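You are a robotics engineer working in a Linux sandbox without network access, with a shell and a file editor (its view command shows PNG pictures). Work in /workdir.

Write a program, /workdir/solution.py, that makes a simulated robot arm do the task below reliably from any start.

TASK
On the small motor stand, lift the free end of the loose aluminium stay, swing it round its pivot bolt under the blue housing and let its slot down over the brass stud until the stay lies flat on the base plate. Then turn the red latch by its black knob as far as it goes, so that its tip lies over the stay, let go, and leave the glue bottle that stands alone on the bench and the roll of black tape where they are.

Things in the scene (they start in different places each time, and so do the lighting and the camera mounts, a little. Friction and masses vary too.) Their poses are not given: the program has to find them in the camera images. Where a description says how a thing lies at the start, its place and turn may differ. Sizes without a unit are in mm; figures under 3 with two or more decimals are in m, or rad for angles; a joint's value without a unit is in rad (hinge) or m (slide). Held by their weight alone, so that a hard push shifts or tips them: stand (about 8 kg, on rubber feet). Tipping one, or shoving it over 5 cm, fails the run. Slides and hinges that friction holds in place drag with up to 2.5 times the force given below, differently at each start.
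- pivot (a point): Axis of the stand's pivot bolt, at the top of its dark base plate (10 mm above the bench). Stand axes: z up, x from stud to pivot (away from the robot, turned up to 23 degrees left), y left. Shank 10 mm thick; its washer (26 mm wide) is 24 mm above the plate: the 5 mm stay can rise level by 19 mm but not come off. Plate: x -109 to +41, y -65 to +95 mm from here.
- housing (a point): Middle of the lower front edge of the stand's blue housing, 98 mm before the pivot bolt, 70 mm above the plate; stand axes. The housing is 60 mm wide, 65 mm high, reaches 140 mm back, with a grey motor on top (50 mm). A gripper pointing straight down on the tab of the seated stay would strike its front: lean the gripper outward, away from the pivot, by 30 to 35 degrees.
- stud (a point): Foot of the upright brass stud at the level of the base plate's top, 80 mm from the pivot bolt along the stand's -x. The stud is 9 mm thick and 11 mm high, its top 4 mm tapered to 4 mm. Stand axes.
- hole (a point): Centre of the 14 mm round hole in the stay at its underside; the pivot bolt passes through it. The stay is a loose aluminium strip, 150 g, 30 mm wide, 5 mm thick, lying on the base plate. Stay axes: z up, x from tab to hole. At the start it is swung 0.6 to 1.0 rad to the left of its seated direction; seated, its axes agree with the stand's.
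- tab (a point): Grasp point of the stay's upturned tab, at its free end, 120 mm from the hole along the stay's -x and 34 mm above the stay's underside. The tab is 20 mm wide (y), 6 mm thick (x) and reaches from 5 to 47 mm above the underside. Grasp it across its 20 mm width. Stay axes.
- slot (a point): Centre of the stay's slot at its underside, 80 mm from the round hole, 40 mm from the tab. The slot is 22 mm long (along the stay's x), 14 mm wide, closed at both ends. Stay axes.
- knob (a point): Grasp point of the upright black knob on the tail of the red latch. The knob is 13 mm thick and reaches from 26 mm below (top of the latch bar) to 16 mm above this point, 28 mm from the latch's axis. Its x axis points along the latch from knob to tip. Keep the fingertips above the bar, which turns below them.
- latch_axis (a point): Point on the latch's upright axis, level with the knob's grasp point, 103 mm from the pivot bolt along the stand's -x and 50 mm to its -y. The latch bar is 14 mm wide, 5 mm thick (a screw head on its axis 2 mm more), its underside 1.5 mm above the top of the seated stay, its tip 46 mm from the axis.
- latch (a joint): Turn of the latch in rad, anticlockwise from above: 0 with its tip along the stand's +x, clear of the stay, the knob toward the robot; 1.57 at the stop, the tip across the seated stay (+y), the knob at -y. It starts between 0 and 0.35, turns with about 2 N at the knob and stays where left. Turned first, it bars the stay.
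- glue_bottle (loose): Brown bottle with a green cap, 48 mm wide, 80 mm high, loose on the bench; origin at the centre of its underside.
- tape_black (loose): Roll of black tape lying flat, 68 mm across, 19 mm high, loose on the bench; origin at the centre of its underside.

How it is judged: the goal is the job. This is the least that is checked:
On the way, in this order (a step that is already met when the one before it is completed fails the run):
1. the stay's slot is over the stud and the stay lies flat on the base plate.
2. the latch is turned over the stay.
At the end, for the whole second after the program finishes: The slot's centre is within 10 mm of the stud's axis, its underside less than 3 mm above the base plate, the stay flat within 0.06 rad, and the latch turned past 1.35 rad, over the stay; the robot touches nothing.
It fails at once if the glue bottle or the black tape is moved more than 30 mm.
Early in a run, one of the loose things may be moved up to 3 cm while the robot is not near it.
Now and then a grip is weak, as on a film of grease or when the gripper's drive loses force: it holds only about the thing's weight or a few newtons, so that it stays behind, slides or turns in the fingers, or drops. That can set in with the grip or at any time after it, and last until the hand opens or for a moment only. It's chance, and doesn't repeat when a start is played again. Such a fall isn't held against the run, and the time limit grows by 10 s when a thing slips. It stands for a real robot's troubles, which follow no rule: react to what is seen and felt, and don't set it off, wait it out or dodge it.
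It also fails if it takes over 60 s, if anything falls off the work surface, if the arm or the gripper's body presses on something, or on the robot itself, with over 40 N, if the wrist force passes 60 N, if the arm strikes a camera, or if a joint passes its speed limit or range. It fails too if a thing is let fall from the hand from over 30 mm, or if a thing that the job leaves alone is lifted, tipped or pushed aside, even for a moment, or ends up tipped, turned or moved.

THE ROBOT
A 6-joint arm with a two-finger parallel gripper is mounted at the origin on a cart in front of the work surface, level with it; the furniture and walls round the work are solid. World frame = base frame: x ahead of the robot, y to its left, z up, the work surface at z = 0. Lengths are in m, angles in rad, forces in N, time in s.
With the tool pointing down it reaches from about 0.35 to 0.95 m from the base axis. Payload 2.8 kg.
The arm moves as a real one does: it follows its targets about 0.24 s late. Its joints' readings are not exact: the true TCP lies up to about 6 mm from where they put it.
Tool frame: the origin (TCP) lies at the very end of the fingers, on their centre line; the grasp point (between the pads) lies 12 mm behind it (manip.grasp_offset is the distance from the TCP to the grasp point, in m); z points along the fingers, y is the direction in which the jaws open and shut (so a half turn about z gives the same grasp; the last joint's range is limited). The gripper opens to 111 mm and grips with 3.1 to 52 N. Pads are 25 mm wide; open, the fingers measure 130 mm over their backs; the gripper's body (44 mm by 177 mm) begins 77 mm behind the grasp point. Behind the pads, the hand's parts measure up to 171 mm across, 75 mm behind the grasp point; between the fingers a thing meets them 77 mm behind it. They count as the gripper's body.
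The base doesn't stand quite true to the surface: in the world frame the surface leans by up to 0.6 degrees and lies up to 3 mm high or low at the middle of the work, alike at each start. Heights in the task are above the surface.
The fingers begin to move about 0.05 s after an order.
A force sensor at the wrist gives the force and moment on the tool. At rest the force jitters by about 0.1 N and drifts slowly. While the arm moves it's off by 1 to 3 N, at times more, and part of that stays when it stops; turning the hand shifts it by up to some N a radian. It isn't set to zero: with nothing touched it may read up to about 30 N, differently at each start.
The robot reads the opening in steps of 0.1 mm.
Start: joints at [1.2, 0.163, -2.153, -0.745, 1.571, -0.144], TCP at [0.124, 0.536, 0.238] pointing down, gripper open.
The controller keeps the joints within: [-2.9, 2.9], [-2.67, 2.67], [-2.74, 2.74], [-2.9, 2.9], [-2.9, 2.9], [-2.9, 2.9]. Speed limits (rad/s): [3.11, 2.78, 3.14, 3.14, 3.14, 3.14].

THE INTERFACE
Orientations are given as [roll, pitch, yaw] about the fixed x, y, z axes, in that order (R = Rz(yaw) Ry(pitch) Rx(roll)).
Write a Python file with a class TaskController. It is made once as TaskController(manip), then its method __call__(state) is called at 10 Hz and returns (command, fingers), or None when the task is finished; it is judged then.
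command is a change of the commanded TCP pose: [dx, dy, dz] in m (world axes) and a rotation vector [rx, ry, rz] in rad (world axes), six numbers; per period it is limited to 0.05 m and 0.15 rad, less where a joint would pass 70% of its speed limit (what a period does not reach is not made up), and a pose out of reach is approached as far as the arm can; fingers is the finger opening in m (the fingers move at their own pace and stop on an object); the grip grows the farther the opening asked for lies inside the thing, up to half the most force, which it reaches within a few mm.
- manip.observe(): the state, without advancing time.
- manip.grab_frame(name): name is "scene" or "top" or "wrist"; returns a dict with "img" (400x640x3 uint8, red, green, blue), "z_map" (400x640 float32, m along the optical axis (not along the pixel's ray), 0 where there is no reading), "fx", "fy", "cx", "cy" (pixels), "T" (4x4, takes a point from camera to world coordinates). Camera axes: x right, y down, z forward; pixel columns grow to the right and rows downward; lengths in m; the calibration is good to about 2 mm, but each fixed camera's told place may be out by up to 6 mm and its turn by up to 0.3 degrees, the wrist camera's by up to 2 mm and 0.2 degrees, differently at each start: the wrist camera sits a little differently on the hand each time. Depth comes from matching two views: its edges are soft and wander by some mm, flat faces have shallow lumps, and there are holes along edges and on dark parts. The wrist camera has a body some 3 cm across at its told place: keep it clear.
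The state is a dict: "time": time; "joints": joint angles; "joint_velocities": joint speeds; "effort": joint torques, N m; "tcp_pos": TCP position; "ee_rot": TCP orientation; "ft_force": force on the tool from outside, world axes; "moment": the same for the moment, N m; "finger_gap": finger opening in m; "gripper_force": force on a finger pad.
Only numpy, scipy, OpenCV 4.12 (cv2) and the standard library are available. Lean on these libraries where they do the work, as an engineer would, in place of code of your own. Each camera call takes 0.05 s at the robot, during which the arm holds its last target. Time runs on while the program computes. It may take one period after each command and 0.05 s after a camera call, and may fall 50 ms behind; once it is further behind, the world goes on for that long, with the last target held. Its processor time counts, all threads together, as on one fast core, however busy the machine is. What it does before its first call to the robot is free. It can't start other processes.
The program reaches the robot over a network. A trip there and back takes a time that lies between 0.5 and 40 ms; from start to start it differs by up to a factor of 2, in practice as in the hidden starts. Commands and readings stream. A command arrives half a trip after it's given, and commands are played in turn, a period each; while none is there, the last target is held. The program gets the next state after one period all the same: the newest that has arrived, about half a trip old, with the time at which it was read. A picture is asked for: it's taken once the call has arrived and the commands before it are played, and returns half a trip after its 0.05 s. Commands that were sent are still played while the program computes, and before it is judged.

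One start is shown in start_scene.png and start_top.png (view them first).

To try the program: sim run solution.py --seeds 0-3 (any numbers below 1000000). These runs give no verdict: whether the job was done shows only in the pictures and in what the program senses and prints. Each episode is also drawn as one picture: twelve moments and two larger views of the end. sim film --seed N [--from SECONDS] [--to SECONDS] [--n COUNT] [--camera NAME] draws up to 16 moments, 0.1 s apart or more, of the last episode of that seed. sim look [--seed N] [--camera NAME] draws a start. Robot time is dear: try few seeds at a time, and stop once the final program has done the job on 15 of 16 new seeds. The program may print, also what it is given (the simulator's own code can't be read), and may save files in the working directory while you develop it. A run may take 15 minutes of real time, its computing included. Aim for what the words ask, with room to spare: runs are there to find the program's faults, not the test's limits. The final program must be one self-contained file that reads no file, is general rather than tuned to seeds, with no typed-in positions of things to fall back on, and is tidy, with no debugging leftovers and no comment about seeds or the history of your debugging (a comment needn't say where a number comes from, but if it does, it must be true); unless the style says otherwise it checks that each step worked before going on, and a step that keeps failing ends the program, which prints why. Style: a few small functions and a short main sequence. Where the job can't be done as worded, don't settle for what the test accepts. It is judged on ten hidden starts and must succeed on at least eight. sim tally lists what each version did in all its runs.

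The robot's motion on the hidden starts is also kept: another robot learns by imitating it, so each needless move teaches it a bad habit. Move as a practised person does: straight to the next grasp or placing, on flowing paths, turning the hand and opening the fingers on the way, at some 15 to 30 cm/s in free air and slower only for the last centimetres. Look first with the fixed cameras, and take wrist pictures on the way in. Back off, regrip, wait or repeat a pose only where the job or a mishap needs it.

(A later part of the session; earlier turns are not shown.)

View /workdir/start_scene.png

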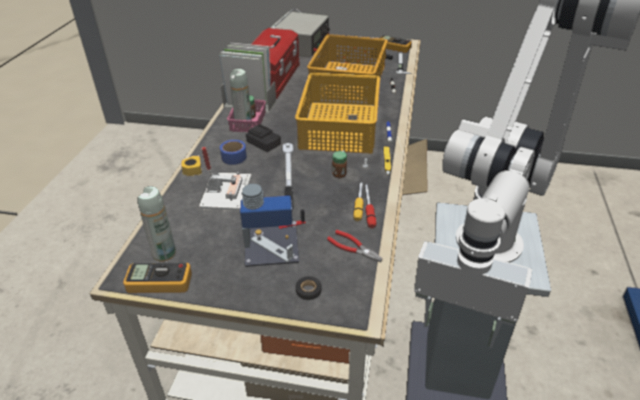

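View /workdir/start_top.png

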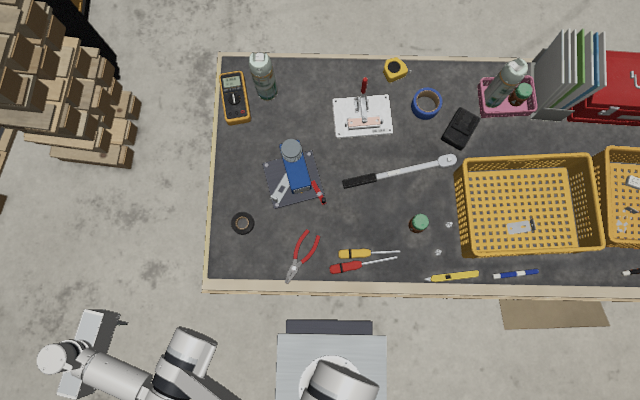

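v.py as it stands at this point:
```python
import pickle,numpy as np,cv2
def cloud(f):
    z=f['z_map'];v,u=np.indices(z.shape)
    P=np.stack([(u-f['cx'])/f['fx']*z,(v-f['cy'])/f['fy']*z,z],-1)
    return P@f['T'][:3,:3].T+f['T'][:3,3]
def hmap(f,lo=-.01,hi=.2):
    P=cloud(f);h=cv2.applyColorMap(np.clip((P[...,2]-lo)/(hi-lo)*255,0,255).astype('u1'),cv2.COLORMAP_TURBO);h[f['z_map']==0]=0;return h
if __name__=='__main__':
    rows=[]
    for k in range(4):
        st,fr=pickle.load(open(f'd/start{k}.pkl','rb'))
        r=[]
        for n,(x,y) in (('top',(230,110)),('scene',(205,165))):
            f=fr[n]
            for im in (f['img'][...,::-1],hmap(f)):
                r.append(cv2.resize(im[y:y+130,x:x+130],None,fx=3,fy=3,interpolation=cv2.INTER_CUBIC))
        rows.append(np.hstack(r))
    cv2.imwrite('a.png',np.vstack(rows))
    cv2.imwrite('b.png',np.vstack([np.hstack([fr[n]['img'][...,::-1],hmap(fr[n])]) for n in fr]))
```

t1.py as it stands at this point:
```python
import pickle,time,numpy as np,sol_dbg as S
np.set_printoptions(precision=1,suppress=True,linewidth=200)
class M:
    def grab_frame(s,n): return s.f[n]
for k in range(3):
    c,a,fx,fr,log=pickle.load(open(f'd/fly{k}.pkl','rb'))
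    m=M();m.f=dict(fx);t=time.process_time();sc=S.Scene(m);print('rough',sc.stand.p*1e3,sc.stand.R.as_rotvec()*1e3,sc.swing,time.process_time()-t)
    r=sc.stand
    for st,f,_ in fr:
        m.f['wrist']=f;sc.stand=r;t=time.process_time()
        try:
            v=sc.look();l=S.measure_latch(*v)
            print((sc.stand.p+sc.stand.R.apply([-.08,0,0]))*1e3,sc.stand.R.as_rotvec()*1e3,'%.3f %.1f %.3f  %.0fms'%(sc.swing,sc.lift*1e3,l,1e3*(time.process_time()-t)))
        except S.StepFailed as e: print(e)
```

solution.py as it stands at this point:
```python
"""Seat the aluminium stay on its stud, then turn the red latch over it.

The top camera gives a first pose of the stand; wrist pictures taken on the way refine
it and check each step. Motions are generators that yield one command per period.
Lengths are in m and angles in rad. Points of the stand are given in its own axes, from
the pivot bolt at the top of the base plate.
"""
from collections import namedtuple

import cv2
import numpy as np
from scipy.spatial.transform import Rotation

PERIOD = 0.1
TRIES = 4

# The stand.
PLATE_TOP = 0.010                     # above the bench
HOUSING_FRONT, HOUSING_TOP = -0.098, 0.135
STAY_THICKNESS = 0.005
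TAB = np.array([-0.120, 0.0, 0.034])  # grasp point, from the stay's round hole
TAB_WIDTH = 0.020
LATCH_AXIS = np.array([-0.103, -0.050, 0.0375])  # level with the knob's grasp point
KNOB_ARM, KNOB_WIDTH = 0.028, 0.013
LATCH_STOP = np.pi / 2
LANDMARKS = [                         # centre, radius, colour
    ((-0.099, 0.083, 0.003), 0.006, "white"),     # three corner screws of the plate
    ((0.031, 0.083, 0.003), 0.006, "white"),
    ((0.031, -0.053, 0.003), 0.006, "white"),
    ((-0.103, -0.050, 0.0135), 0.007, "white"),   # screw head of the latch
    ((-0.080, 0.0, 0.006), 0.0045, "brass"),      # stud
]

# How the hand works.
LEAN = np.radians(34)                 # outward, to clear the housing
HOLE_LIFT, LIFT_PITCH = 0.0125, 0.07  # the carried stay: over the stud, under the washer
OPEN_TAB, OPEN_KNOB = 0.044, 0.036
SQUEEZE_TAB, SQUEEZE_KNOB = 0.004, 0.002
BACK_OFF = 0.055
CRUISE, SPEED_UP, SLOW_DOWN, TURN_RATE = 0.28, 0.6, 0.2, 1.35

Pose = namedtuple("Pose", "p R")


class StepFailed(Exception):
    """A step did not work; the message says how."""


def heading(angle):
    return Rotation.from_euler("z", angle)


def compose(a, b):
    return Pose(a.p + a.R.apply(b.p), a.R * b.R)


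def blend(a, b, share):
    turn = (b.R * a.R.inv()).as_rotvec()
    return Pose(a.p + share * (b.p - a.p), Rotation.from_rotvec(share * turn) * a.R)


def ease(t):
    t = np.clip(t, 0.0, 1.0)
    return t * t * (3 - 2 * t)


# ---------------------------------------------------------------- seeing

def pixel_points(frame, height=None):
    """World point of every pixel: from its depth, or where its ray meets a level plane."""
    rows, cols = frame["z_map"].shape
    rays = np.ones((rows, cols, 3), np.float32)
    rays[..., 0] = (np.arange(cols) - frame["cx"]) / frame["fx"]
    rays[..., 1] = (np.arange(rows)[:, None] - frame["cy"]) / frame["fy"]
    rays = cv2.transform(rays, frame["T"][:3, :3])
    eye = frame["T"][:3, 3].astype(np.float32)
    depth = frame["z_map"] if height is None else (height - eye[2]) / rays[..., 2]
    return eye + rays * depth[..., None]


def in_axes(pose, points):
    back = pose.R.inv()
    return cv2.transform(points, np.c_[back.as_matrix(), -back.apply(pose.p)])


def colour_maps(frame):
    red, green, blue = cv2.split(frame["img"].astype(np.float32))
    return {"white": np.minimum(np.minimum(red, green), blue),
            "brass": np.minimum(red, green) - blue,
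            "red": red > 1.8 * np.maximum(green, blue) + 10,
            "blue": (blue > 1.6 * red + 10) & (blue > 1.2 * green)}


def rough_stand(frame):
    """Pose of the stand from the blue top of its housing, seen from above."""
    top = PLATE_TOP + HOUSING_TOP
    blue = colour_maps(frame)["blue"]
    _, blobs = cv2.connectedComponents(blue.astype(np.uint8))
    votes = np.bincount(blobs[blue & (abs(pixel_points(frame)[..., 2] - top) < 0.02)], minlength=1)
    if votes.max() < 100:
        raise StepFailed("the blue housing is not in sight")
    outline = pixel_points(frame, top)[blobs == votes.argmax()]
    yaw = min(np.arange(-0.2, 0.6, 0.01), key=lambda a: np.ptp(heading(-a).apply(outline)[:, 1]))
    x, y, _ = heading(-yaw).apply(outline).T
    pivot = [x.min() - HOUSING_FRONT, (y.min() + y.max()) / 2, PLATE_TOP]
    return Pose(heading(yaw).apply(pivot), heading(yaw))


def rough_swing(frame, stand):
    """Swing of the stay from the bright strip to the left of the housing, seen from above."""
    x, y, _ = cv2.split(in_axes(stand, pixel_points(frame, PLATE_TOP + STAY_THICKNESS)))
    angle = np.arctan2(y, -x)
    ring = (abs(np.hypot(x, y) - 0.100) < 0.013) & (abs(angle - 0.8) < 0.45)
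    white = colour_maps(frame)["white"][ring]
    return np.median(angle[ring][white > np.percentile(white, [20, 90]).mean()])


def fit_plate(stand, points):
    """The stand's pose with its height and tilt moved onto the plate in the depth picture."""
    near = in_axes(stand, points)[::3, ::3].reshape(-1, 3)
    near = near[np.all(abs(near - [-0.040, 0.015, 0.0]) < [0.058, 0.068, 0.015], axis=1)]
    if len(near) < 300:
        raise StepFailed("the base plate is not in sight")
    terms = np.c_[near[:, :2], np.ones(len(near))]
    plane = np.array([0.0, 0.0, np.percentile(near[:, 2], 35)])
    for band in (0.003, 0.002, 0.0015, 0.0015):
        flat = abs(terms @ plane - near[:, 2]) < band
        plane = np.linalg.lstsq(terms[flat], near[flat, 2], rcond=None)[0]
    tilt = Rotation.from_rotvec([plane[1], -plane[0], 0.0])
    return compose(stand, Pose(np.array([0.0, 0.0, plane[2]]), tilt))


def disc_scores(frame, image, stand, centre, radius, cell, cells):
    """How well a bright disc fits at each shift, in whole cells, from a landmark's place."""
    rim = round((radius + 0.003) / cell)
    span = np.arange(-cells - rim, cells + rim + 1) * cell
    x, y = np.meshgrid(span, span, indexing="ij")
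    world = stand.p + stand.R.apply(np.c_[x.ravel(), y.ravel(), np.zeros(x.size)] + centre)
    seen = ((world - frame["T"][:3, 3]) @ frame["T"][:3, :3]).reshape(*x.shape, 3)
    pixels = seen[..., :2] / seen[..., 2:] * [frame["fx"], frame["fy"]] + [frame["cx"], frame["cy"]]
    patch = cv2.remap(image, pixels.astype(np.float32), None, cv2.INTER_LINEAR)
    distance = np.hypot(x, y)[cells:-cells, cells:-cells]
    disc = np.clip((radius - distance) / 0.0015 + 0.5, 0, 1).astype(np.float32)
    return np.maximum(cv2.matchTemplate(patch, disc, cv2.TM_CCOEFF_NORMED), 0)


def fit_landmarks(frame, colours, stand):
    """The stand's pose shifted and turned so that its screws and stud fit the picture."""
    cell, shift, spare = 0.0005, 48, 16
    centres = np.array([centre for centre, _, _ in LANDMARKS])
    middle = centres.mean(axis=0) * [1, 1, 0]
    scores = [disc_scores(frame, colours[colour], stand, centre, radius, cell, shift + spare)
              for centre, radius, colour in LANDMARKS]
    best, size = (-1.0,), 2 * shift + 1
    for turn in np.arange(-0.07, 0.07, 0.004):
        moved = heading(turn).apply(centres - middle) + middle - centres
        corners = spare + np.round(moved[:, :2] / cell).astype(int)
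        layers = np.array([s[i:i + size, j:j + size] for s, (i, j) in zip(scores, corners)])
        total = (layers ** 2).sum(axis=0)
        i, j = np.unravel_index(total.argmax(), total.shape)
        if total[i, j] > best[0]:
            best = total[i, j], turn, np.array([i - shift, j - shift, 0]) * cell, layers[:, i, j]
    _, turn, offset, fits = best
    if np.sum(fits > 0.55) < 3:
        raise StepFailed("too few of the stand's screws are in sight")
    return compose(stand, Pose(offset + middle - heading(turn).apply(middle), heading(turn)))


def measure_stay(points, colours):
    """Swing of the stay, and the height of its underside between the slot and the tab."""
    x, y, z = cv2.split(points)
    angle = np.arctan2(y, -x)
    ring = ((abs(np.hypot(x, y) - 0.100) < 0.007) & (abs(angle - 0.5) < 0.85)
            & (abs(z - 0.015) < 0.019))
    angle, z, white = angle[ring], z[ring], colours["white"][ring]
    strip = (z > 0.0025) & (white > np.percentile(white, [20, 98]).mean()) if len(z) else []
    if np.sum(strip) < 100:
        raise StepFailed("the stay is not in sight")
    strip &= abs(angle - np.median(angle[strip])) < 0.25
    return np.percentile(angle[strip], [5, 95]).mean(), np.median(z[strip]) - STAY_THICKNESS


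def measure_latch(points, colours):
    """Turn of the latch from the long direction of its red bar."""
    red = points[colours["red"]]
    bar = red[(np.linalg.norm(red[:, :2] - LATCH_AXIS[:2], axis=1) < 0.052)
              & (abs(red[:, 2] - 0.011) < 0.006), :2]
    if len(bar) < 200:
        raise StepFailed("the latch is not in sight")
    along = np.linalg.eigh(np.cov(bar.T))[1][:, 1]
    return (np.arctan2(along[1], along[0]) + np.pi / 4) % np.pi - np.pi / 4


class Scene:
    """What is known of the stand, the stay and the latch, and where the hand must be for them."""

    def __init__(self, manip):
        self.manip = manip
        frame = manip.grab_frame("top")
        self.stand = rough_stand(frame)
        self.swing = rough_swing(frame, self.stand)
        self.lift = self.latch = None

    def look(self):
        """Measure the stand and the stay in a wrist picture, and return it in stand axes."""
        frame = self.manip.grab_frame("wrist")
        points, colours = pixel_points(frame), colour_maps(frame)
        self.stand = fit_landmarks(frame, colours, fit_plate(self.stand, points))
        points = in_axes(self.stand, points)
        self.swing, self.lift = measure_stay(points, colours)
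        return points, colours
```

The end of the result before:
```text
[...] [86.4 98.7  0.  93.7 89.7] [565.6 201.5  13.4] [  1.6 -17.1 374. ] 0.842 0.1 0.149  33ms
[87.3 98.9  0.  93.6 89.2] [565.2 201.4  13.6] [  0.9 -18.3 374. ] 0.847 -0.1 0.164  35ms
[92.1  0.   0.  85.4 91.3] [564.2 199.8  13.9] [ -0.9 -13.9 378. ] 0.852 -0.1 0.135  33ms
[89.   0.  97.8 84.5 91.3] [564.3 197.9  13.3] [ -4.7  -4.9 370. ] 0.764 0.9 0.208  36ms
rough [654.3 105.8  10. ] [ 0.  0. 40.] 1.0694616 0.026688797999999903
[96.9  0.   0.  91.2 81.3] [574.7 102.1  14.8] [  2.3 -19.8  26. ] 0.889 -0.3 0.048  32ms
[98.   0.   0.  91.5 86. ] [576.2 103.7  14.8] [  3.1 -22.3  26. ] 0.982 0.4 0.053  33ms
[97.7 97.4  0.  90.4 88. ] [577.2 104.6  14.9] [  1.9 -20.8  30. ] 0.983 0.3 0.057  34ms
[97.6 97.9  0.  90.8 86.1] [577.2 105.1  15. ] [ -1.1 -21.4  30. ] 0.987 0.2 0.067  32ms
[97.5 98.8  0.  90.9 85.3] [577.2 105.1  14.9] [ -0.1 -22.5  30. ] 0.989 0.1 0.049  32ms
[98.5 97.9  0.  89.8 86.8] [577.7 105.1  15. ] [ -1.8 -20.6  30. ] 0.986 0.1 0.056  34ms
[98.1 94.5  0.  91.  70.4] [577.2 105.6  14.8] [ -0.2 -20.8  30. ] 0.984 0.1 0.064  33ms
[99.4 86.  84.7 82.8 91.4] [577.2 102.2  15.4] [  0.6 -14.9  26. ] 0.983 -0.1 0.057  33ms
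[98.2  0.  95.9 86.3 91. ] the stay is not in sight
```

```bash
cd /workdir; python3 - <<'E'
s=open('solution.py').read()
s=s[:s.index('def measure_latch')]
s+='''def measure_latch(points, colours, eye):
    """Turn of the latch from the long direction of its red bar."""
    red = points[colours["red"]]
    bar = red[(np.linalg.norm(red[:, :2] - LATCH_AXIS[:2], axis=1) < 0.052)
              & (abs(red[:, 2] - LATCH_TOP) < 0.006)]
    if len(bar) < 200:
        raise StepFailed("the latch is not in sight")
    bar = eye + (bar - eye) * (LATCH_TOP - eye[2]) / (bar[:, 2:] - eye[2])
    return narrowest(bar, np.arange(-0.3, 1.9, 0.01))


class Scene:
    """What is known of the stand, the stay and the latch, and where the hand must be for them."""

    def __init__(self, manip):
        self.manip = manip
        frame = manip.grab_frame("top")
        self.stand = rough_stand(frame)
        self.swing = rough_swing(frame, self.stand)
        self.lift, self.latch = 0.0, 0.0

    def look(self, latch=True):
        """Measure the stand, the stay and, if asked, the latch in a wrist picture."""
        frame = self.manip.grab_frame("wrist")
        points, colours = pixel_points(frame), colour_maps(frame)
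        self.stand = fit_landmarks(frame, colours, fit_plate(self.stand, points))
        points = in_axes(self.stand, points)
        self.swing, self.lift = measure_stay(points, colours)
        if latch:
            eye = self.stand.R.inv().apply(frame["T"][:3, 3] - self.stand.p)
            self.latch = measure_latch(points, colours, eye)

    def check_seated(self):
        if abs(self.swing) > 0.07 or self.lift > 0.003:
            raise StepFailed(f"the stay is not seated (swing {self.swing:.2f} rad, "
                             f"{1000 * self.lift:.0f} mm up)")

    def tab_grasp(self, swing, raised=0.0):
        """Hand on the tab, with the stay swung to the left and raised by a share of its lift."""
        stay = Pose(np.array([0.0, 0.0, raised * HOLE_LIFT]),
                    Rotation.from_euler("yz", [raised * LIFT_PITCH, -swing]))
        return compose(self.stand, compose(stay, Pose(TAB, LEANING)))

    def knob_grasp(self, turn):
        """Hand on the knob; it follows enough of the turn that a pad always pushes the knob."""
        knob = LATCH_AXIS + heading(turn).apply([-KNOB_ARM, 0.0, 0.0])
        return compose(self.stand, Pose(knob, heading(0.15 + 0.6 * turn) * LEANING))


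# ---------------------------------------------------------------- moving

class Arm:
    """The newest state, and the commanded pose of the grasp point and finger opening."""

    def __init__(self, manip):
        self.state = manip.observe()
        self.to_tcp = np.array([0.0, 0.0, manip.grasp_offset])
        self.target, self.gap = self.pose(), self.state["finger_gap"]
        self.tare()

    def pose(self):
        R = Rotation.from_euler("xyz", self.state["ee_rot"])
        return Pose(self.state["tcp_pos"] - R.apply(self.to_tcp), R)

    def tare(self):
        self.bias = np.array(self.state["ft_force"])

    def force(self):
        return self.state["ft_force"] - self.bias

    def command(self, pose):
        """One period's command toward a pose, kept within the controller's step limits."""
        old = self.target
        excess = max(np.linalg.norm(pose.p - old.p) / 0.04, (pose.R * old.R.inv()).magnitude() / 0.145)
        new = self.target = blend(old, pose, 1 / max(excess, 1.0))
        shift = new.p + new.R.apply(self.to_tcp) - old.p - old.R.apply(self.to_tcp)
        return np.r_[shift, (new.R * old.R.inv()).as_rotvec()], self.gap

    def hold(self, until, seconds):
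        for _ in range(round(seconds / PERIOD)):
            if until():
                return
            yield self.command(self.target)

    def arrived(self):
        return np.linalg.norm(self.pose().p - self.target.p) < 0.003


def backed(pose, distance):
    return Pose(pose.p - pose.R.apply([0.0, 0.0, distance]), pose.R)


def curve(start, goal, leave, enter, u):
    """Bezier curve that leaves one pose and enters another along the fingers."""
    u = np.asarray(u)[..., None]
    return ((1 - u) ** 3 * start.p + 3 * u * (1 - u) ** 2 * backed(start, leave).p
            + 3 * u * u * (1 - u) * backed(goal, enter).p + u ** 3 * goal.p)


def travel(arm, find_goal, leave, enter):
    """Commands along a curve to a goal that may be refined on the way, with the way left."""
    start, goal = arm.target, find_goal()
    u = np.linspace(0, 1, 200)
    steps = np.linalg.norm(np.diff(curve(start, goal, leave, enter, u), axis=0), axis=1)
    done = np.cumsum(steps) - steps / 2
    left = steps.sum() - done
    speed = np.sqrt(np.minimum(2 * SPEED_UP * done, 2 * SLOW_DOWN * left)).clip(1e-3, CRUISE)
    clock = np.r_[0, np.cumsum(steps / speed)]
    turning = 0.8                     # share of the time in which the hand turns
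    seconds = max(clock[-1], 1.5 * (goal.R * start.R.inv()).magnitude() / TURN_RATE / turning)
    for t in np.linspace(0, 1, int(seconds / PERIOD) + 2)[1:]:
        goal = blend(goal, find_goal(), 0.45 if t < 1 else 1.0)
        now = np.interp(t * clock[-1], clock, u)
        pose = Pose(curve(start, goal, leave, enter, now), blend(start, goal, ease(t / turning)).R)
        yield arm.command(pose), np.interp(now, u[1:], left)


def reach(arm, find_goal, leave, enter, look, look_at):
    """Travel to a grasp, looking when the way left falls below each of the given distances."""
    look_at, seen = list(look_at), False
    arm.tare()
    for command, left in travel(arm, find_goal, leave, enter):
        yield command
        if np.linalg.norm(arm.force()) > BUMP:
            yield arm.command(arm.pose())
            raise StepFailed("the hand bumped into something")
        if look_at and left < look_at[0]:
            look_at.pop(0)
            try:
                look()
                seen = True
            except StepFailed:
                if not (seen or look_at):
                    raise
    yield from arm.hold(arm.arrived, 0.6)


def grip(arm, width, squeeze, name):
    arm.tare()
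    arm.gap = width - squeeze
    yield from arm.hold(lambda: arm.state["gripper_force"] > 2.5
                        and arm.state["finger_gap"] < width + 0.002, 0.8)
    if arm.state["gripper_force"] < 0.5 and arm.state["finger_gap"] < arm.gap + 0.0005:
        raise StepFailed(f"the fingers missed the {name}")


def let_go(arm, gap):
    arm.gap = gap
    yield from arm.hold(lambda: arm.state["finger_gap"] > gap - 0.010, 0.8)


def back_off(arm):
    goal = backed(arm.target, BACK_OFF)
    for command, _ in travel(arm, lambda: goal, 0.0, 0.0):
        yield command


def give_way(arm, direction):
    """A small step with the part of the force along a direction that is more than expected."""
    push = arm.force() @ direction
    return direction * np.sign(push) * min(GIVE * max(abs(push) - EXPECTED, 0.0), 0.001)


# ---------------------------------------------------------------- the job

def carry_stay(arm, scene):
    """Lift the gripped stay, swing it over the stud and let it down, in one stroke."""
    first = scene.swing
    rise = 0.5
    swing_from = 0.15 if first > 0.55 else rise
    swing_to = swing_from + 0.6 + 0.9 * abs(first)
    look_at, lower_from = max(rise + 0.3, (swing_from + swing_to) / 2), swing_to + 0.1
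    end = lower_from + 0.8
    slack, lag = np.zeros(3), np.zeros(3)
    for t in np.arange(PERIOD, end + PERIOD, PERIOD):
        swing = first * (1 - ease((t - swing_from) / (swing_to - swing_from)))
        raised = ease(t / rise) - ease((t - lower_from) / (end - lower_from))
        pose = scene.tab_grasp(swing, raised)
        slack += give_way(arm, (scene.stand.R * heading(-swing)).apply([1.0, 0.0, 0.0]))
        if t > lower_from:
            slack += give_way(arm, scene.stand.R.apply([0.0, 1.0, 0.0]))
        lag *= 0.6
        yield arm.command(Pose(pose.p + slack + lag, pose.R))
        if np.linalg.norm(arm.force()) > BUMP:
            yield arm.command(arm.pose())
            if t > lower_from:
                return
            raise StepFailed("the stay caught on something")
        if t >= look_at:
            look_at = np.inf
            scene.look(latch=False)
            if scene.lift < 0.011:
                raise StepFailed("the stay slipped in the fingers")
            lag = pose.p - scene.tab_grasp(swing, raised).p
    yield from arm.hold(lambda: arm.arrived() or np.linalg.norm(arm.force()) > BUMP, 0.5)


def turn_latch(arm, scene):
    """Take the gripped knob round its arc, then on slowly until the stop is felt."""
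    first, near = scene.latch, max(scene.latch, LATCH_STOP - 0.05)
    slack, turn = np.zeros(3), first
    arc = first + (near - first) * ease(np.linspace(0, 1, 5 + int(6 * (near - first)))[1:])
    for turn in np.r_[arc, np.arange(near + 0.03, LATCH_STOP + 0.3, 0.03)]:
        pose, bar = scene.knob_grasp(turn), scene.stand.R * heading(turn)
        slack += give_way(arm, bar.apply([1.0, 0.0, 0.0]))
        yield arm.command(Pose(pose.p + slack, pose.R))
        drag = arm.force() @ bar.apply([0.0, 1.0, 0.0])
        if drag > (STOP_FELT if turn > near else BUMP):
            break
    yield arm.command(arm.pose())


def seat_stay(arm, scene, enter):
    arm.gap = OPEN_TAB
    yield from reach(arm, lambda: scene.tab_grasp(scene.swing, scene.lift / 0.0195),
                     0.0, enter, scene.look, (0.075, 0.025))
    yield from grip(arm, TAB_WIDTH, SQUEEZE_TAB, "tab")
    yield from carry_stay(arm, scene)
    yield from let_go(arm, OPEN_KNOB)


def close_latch(arm, scene, leave):
    def look():
        scene.look()
        scene.check_seated()

    yield from reach(arm, lambda: scene.knob_grasp(scene.latch), leave, 0.075, look, (0.045,))
    yield from grip(arm, KNOB_WIDTH, SQUEEZE_KNOB, "knob")
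    yield from turn_latch(arm, scene)
    yield from let_go(arm, OPEN_KNOB)


def job(arm, manip):
    scene = Scene(manip)
    yield from seat_stay(arm, scene, 0.16)
    yield from close_latch(arm, scene, 0.075)
    yield from back_off(arm)
    yield from arm.hold(arm.arrived, 0.3)
    scene.look()
    print(scene.swing, scene.lift, scene.latch)


class TaskController:
    def __init__(self, manip):
        self.arm = Arm(manip)
        self.steps = job(self.arm, manip)

    def __call__(self, state):
        self.arm.state = state
        try:
            return next(self.steps, None)
        except StepFailed as failure:
            print("Giving up:", failure)
            return None
'''
s=s.replace('''    yaw = min(np.arange(-0.2, 0.6, 0.01), key=lambda a: np.ptp(heading(-a).apply(outline)[:, 1]))
''','''    yaw = narrowest(outline, np.arange(-0.2, 0.6, 0.01))
''').replace('''def rough_stand(''','''def narrowest(points, angles):
    """The direction, among those given, along which a strip of points lies."""
    hull = cv2.convexHull(points[:, :2].astype(np.float32))[:, 0]
    return angles[np.ptp(hull @ [-np.sin(angles), np.cos(angles)], axis=0).argmin()]


def rough_stand(''').replace("LATCH_STOP = np.pi / 2","LATCH_TOP, LATCH_STOP = 0.0115, np.pi / 2")
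s=s.replace("LEAN = np.radians(34)                 # outward, to clear the housing",'LEANING = Rotation.from_euler("xy", [180, -34], degrees=True)  # outward, clear of the housing')
s=s.replace("0.2, 1.35\n","0.2, 1.35\nEXPECTED, STOP_FELT, BUMP = 4.0, 10.0, 18.0\nGIVE = 0.00006\n")
open('solution.py','w').write(s)
E
cat > devtail.py <<'E'

import pickle as _pk, os as _os
_TC=TaskController
class _M:
    def __init__(s,m): s.m=m; s.fr=[]; s.grasp_offset=m.grasp_offset
    def observe(s): return s.m.observe()
    def grab_frame(s,n):
        f=s.m.grab_frame(n); s.fr.append(f); return f
_look=Scene.look
def _l(self,*a,**k):
    try: return _look(self,*a,**k)
    finally: LOG.append('   LOOK stud %s rot %s swing %.3f lift %.1f latch %.2f'%(np.round((self.stand.p+self.stand.R.apply([-.08,0,0]))*1e3,1),np.round(self.stand.R.as_rotvec()*1e3),self.swing,self.lift*1e3,self.latch))
Scene.look=_l
_si=Scene.__init__
def _i(self,m):
    _si(self,m); SC.append(self)
Scene.__init__=_i
LOG=[];SC=[]
class TaskController:
    def __init__(s,m): s.m=_M(m); s.c=_TC(s.m)
    def __call__(s,st):
        r=s.c(st); a=s.c.arm; g=s.c.steps; names=[]
        while g is not None and hasattr(g,'gi_code'): names.append(g.gi_code.co_name); g=g.gi_yieldfrom
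        S=SC[0].stand; I=S.R.inv(); f=lambda v:' '.join('%6.1f'%x for x in v)
        LOG.append('%5.2f cmd %s | act %s | F %s | gap %.1f %.1fN %s'%(st['time'],f(I.apply(a.target.p-S.p)*1e3),f(I.apply(a.pose().p-S.p)*1e3),f(I.apply(a.force())),st['finger_gap']*1e3,st['gripper_force'],'/'.join(names[-2:])))
        if r is None:
            k='%d_%d'%(S.p[0]*1e3,S.p[1]*1e3); print('log',k); print('\n'.join(l for l in LOG if 'LOOK' in l))
            open('/workdir/d/log_%s.txt'%k,'w').write('\n'.join(LOG)); _pk.dump(s.m.fr,open('/workdir/d/fr_%s.pkl'%k,'wb'))
        return r
E
cat > t1.py <<'E'
import pickle,time,numpy as np,solution as S
class M:
    def grab_frame(s,n): return s.f[n]
for k in range(3):
    c,a,fx,fr,log=pickle.load(open(f'd/fly{k}.pkl','rb'))
    m=M();m.f=dict(fx);sc=S.Scene(m)
    for st,f,_ in fr:
        m.f['wrist']=f
        try: sc.look();print('%.2f'%sc.latch,end=' ')
        except S.StepFailed as e: print(e)
    print()
E
python3 t1.py && cat solution.py devtail.py > dev.py && sim run dev.py --seeds 0 && cat d/log_*
```

```text
0.19 0.19 0.19 0.19 0.19 0.19 0.19 0.19 0.19 
0.18 0.18 0.18 0.19 0.19 0.18 0.19 0.19 0.19 
0.10 0.10 0.09 0.09 0.09 0.10 0.09 0.10 the stay is not in sight

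seed 0: ran (6.1 s)
  peaks (forces smoothed over 0.04 s; joint_speed as a share of its limit): {'wrist_N': 9.33, 'joint_speed': 0.32}
  printed:
    Giving up: too few of the stand's screws are in sight
    log 626_156
       LOOK stud [546.9 156.1  14.6] rot [  7. -18.   0.] swing 0.712 lift 0.3 latch 0.19
       LOOK stud [546.9 156.2  14.6] rot [  6. -20.  -2.] swing 0.714 lift -0.0 latch 0.19
       LOOK stud [546.9 156.2  14.6] rot [  6. -20.  -2.] swing 0.714 lift -0.0 latch 0.19
seed 0 drawn, picture: /workdir/pics/film_8_0.png
1 run
 0.00 cmd -492.9  387.9  238.8 | act -495.2  389.4  239.3 | F    0.0    0.0    0.0 | gap 111.0 0.0N seat_stay/reach
 0.17 cmd -486.4  383.4  237.4 | act -495.2  389.4  239.3 | F    0.0   -0.0    0.0 | gap 110.1 0.0N seat_stay/reach
 0.27 cmd -475.7  376.0  234.9 | act -495.2  389.4  239.3 | F   -0.0   -0.0   -0.0 | gap 100.6 0.0N seat_stay/reach
 0.37 cmd -460.9  365.7  231.3 | act -494.2  389.2  239.3 | F   -0.8    0.9    0.6 | gap 88.6 0.0N seat_stay/reach
 0.47 cmd -441.9  352.5  226.5 | act -488.9  385.5  237.4 | F   -0.7    0.4   -0.6 | gap 76.4 0.0N seat_stay/reach
 0.57 cmd -421.1  338.0  220.9 | act -479.2  378.9  235.3 | F   -0.2    1.2   -1.3 | gap 64.0 0.0N seat_stay/reach
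 0.67 cmd -400.3  323.4  214.9 | act -465.8  370.1  232.7 | F   -0.2    0.6    0.4 | gap 51.7 0.0N seat_stay/reach
 0.77 cmd -379.6  308.8  208.7 | act -449.2  359.0  229.0 | F   -1.3    0.0    1.4 | gap 45.0 0.0N seat_stay/reach
 0.87 cmd -359.0  294.3  202.2 | act -430.2  346.5  226.1 | F    0.2   -0.7   -0.6 | gap 44.1 0.0N seat_stay/reach
 0.97 cmd -338.5  279.8  195.4 | act -409.9  333.2  223.3 | F   -0.1   -0.8   -0.5 | gap 44.1 0.0N seat_stay/reach
 1.07 cmd -318.1  265.2  188.3 | act -389.4  319.2  217.8 | F    1.0    0.7    0.4 | gap 44.0 0.0N seat_stay/reach
 1.17 cmd -297.8  250.7  180.7 | act -368.8  304.8  211.1 | F    1.8   -0.8   -0.2 | gap 44.0 0.0N seat_stay/reach
 1.27 cmd -277.7  236.2  172.8 | act -348.2  290.4  204.4 | F    1.1   -0.8    0.5 | gap 44.0 0.0N seat_stay/reach
 1.37 cmd -257.7  221.7  164.4 | act -327.7  275.9  197.4 | F    1.8    0.5   -0.3 | gap 44.0 0.0N seat_stay/reach
 1.47 cmd -237.9  207.3  155.6 | act -307.3  261.5  190.1 | F    2.1   -1.7    0.5 | gap 44.0 0.0N seat_stay/reach
 1.57 cmd -218.3  192.9  146.2 | act -287.1  247.0  182.4 | F    1.4   -1.8    0.9 | gap 44.0 0.0N seat_stay/reach
 1.67 cmd -199.2  178.7  136.2 | act -267.0  232.5  174.2 | F    2.8   -2.6    1.4 | gap 44.0 0.0N seat_stay/reach
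 1.77 cmd -181.5  165.5  126.2 | act -248.5  216.7  164.4 | F    2.1   -1.1    0.4 | gap 44.0 0.0N seat_stay/reach
 1.87 cmd -165.4  153.3  116.3 | act -231.0  200.5  153.5 | F    2.5   -3.3    0.9 | gap 44.0 0.0N seat_stay/reach
 1.97 cmd -150.9  142.1  106.4 | act -212.0  186.5  144.0 | F    3.2   -4.2    1.1 | gap 44.0 0.0N seat_stay/reach
 2.07 cmd -138.0  132.0   96.8 | act -193.9  173.1  134.3 | F    2.2   -4.5    0.9 | gap 44.0 0.0N seat_stay/reach
 2.17 cmd -126.6  122.9   87.3 | act -177.3  160.4  124.5 | F    1.6   -4.1    1.1 | gap 44.0 0.0N seat_stay/reach
 2.27 cmd -116.8  114.9   78.2 | act -162.0  148.7  114.8 | F    1.6   -3.9    2.2 | gap 44.0 0.0N seat_stay/reach
   LOOK stud [546.9 156.1  14.6] rot [  7. -18.   0.] swing 0.712 lift 0.3 latch 0.19
 2.37 cmd -114.4  100.9   67.2 | act -152.2  132.1  101.1 | F    1.3   -4.7    1.1 | gap 44.0 0.0N seat_stay/reach
 2.54 cmd -108.3   94.4   60.4 | act -133.1  116.5   84.9 | F    0.7   -5.1    1.4 | gap 44.0 0.0N seat_stay/reach
 2.64 cmd -103.1   89.4   53.8 | act -125.0  111.1   79.8 | F    2.0   -4.8    1.9 | gap 44.0 0.0N seat_stay/reach
 2.74 cmd  -98.8   85.5   47.8 | act -118.2  105.2   74.3 | F    1.6   -4.1    1.1 | gap 44.0 0.0N seat_stay/reach
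   LOOK stud [546.9 156.2  14.6] rot [  6. -20.  -2.] swing 0.714 lift -0.0 latch 0.19
 2.84 cmd  -95.5   82.6   42.6 | act -112.4   98.2   67.5 | F    1.4   -5.2    1.8 | gap 44.0 0.0N seat_stay/reach
 3.02 cmd  -93.1   80.6   38.4 | act -104.3   88.6   55.7 | F    1.2   -6.0    1.9 | gap 44.0 0.0N seat_stay/reach
 3.12 cmd  -91.6   79.3   35.6 | act -100.6   86.2   51.4 | F    1.8   -4.9    1.4 | gap 44.0 0.0N seat_stay/reach
 3.22 cmd  -90.7   78.6   33.9 | act  -97.0   84.3   47.4 | F    1.4   -5.3    2.3 | gap 44.0 0.0N seat_stay/reach
 3.32 cmd  -90.7   78.6   33.9 | act  -94.6   82.3   42.6 | F    1.7   -5.5    1.7 | gap 44.0 0.0N reach/hold
 3.42 cmd  -90.7   78.6   33.9 | act  -92.9   80.7   38.6 | F    0.9   -5.0    1.8 | gap 44.0 0.0N reach/hold
 3.52 cmd  -90.7   78.6   33.9 | act  -91.8   79.7   36.1 | F    0.0    0.0    0.0 | gap 44.0 0.0N grip/hold
 3.62 cmd  -90.7   78.6   33.9 | act  -91.1   79.3   35.3 | F   -0.1   -0.4   -0.2 | gap 43.1 0.0N grip/hold
 3.72 cmd  -90.7   78.6   33.9 | act  -90.7   79.3   35.3 | F   -0.1   -0.3   -0.1 | gap 33.6 0.0N grip/hold
 3.82 cmd  -90.7   78.6   33.9 | act  -90.5   79.2   35.2 | F   -0.1   -0.1   -0.1 | gap 21.6 0.0N grip/hold
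 3.92 cmd  -90.5   78.4   36.2 | act  -90.4   79.2   35.2 | F   -0.5   -0.2    1.8 | gap 19.8 26.0N seat_stay/carry_stay
 4.02 cmd  -90.3   77.7   41.3 | act  -90.3   79.2   35.2 | F   -0.9    0.1    3.4 | gap 19.8 26.0N seat_stay/carry_stay
 4.12 cmd  -91.6   74.9   47.5 | act  -90.2   79.1   35.1 | F   -1.2    0.6    7.9 | gap 19.8 26.0N seat_stay/carry_stay
 4.22 cmd  -94.4   70.2   52.7 | act  -89.7   79.4   35.3 | F    0.3   -0.4    0.4 | gap 19.8 26.0N seat_stay/carry_stay
 4.32 cmd  -98.4   63.9   54.8 | act  -89.2   79.0   37.9 | F    0.4   -0.2   -1.5 | gap 19.8 26.0N seat_stay/carry_stay
 4.42 cmd -102.9   56.4   54.8 | act  -90.8   76.4   43.3 | F   -0.2    0.2   -1.3 | gap 19.8 26.0N seat_stay/carry_stay
 4.52 cmd -107.2   47.7   54.8 | act  -92.4   72.7   49.4 | F    0.6   -0.1   -1.4 | gap 19.8 26.0N seat_stay/carry_stay
 4.62 cmd -110.9   38.3   54.8 | act  -94.1   67.9   55.6 | F   -2.1   -0.9   -1.5 | gap 19.8 26.0N seat_stay/carry_stay
   LOOK stud [546.9 156.2  14.6] rot [  6. -20.  -2.] swing 0.714 lift -0.0 latch 0.19
 4.72 cmd -110.9   38.3   54.8 | act  -97.3   61.6   58.8 | F   -4.1   -0.5   -1.2 | gap 19.6 26.0N job
```

```bash
cd /workdir; cat > vf.py <<'E'
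from v import *
import sys
fr=pickle.load(open(f'd/fr_{sys.argv[1]}.pkl','rb'))[1:]
ims=[f['img'][...,::-1] for f in fr]
if len(sys.argv)>2: ims+=[hmap(f,0,.08) for f in fr]
while len(ims)%3: ims.append(ims[0]*0)
cv2.imwrite('a.png',np.vstack([np.hstack(ims[i:i+3]) for i in range(0,len(ims),3)]))
E
python3 vf.py 626_156 d
```

View /workdir/a.png

View /workdir/pics/film_8_0.png

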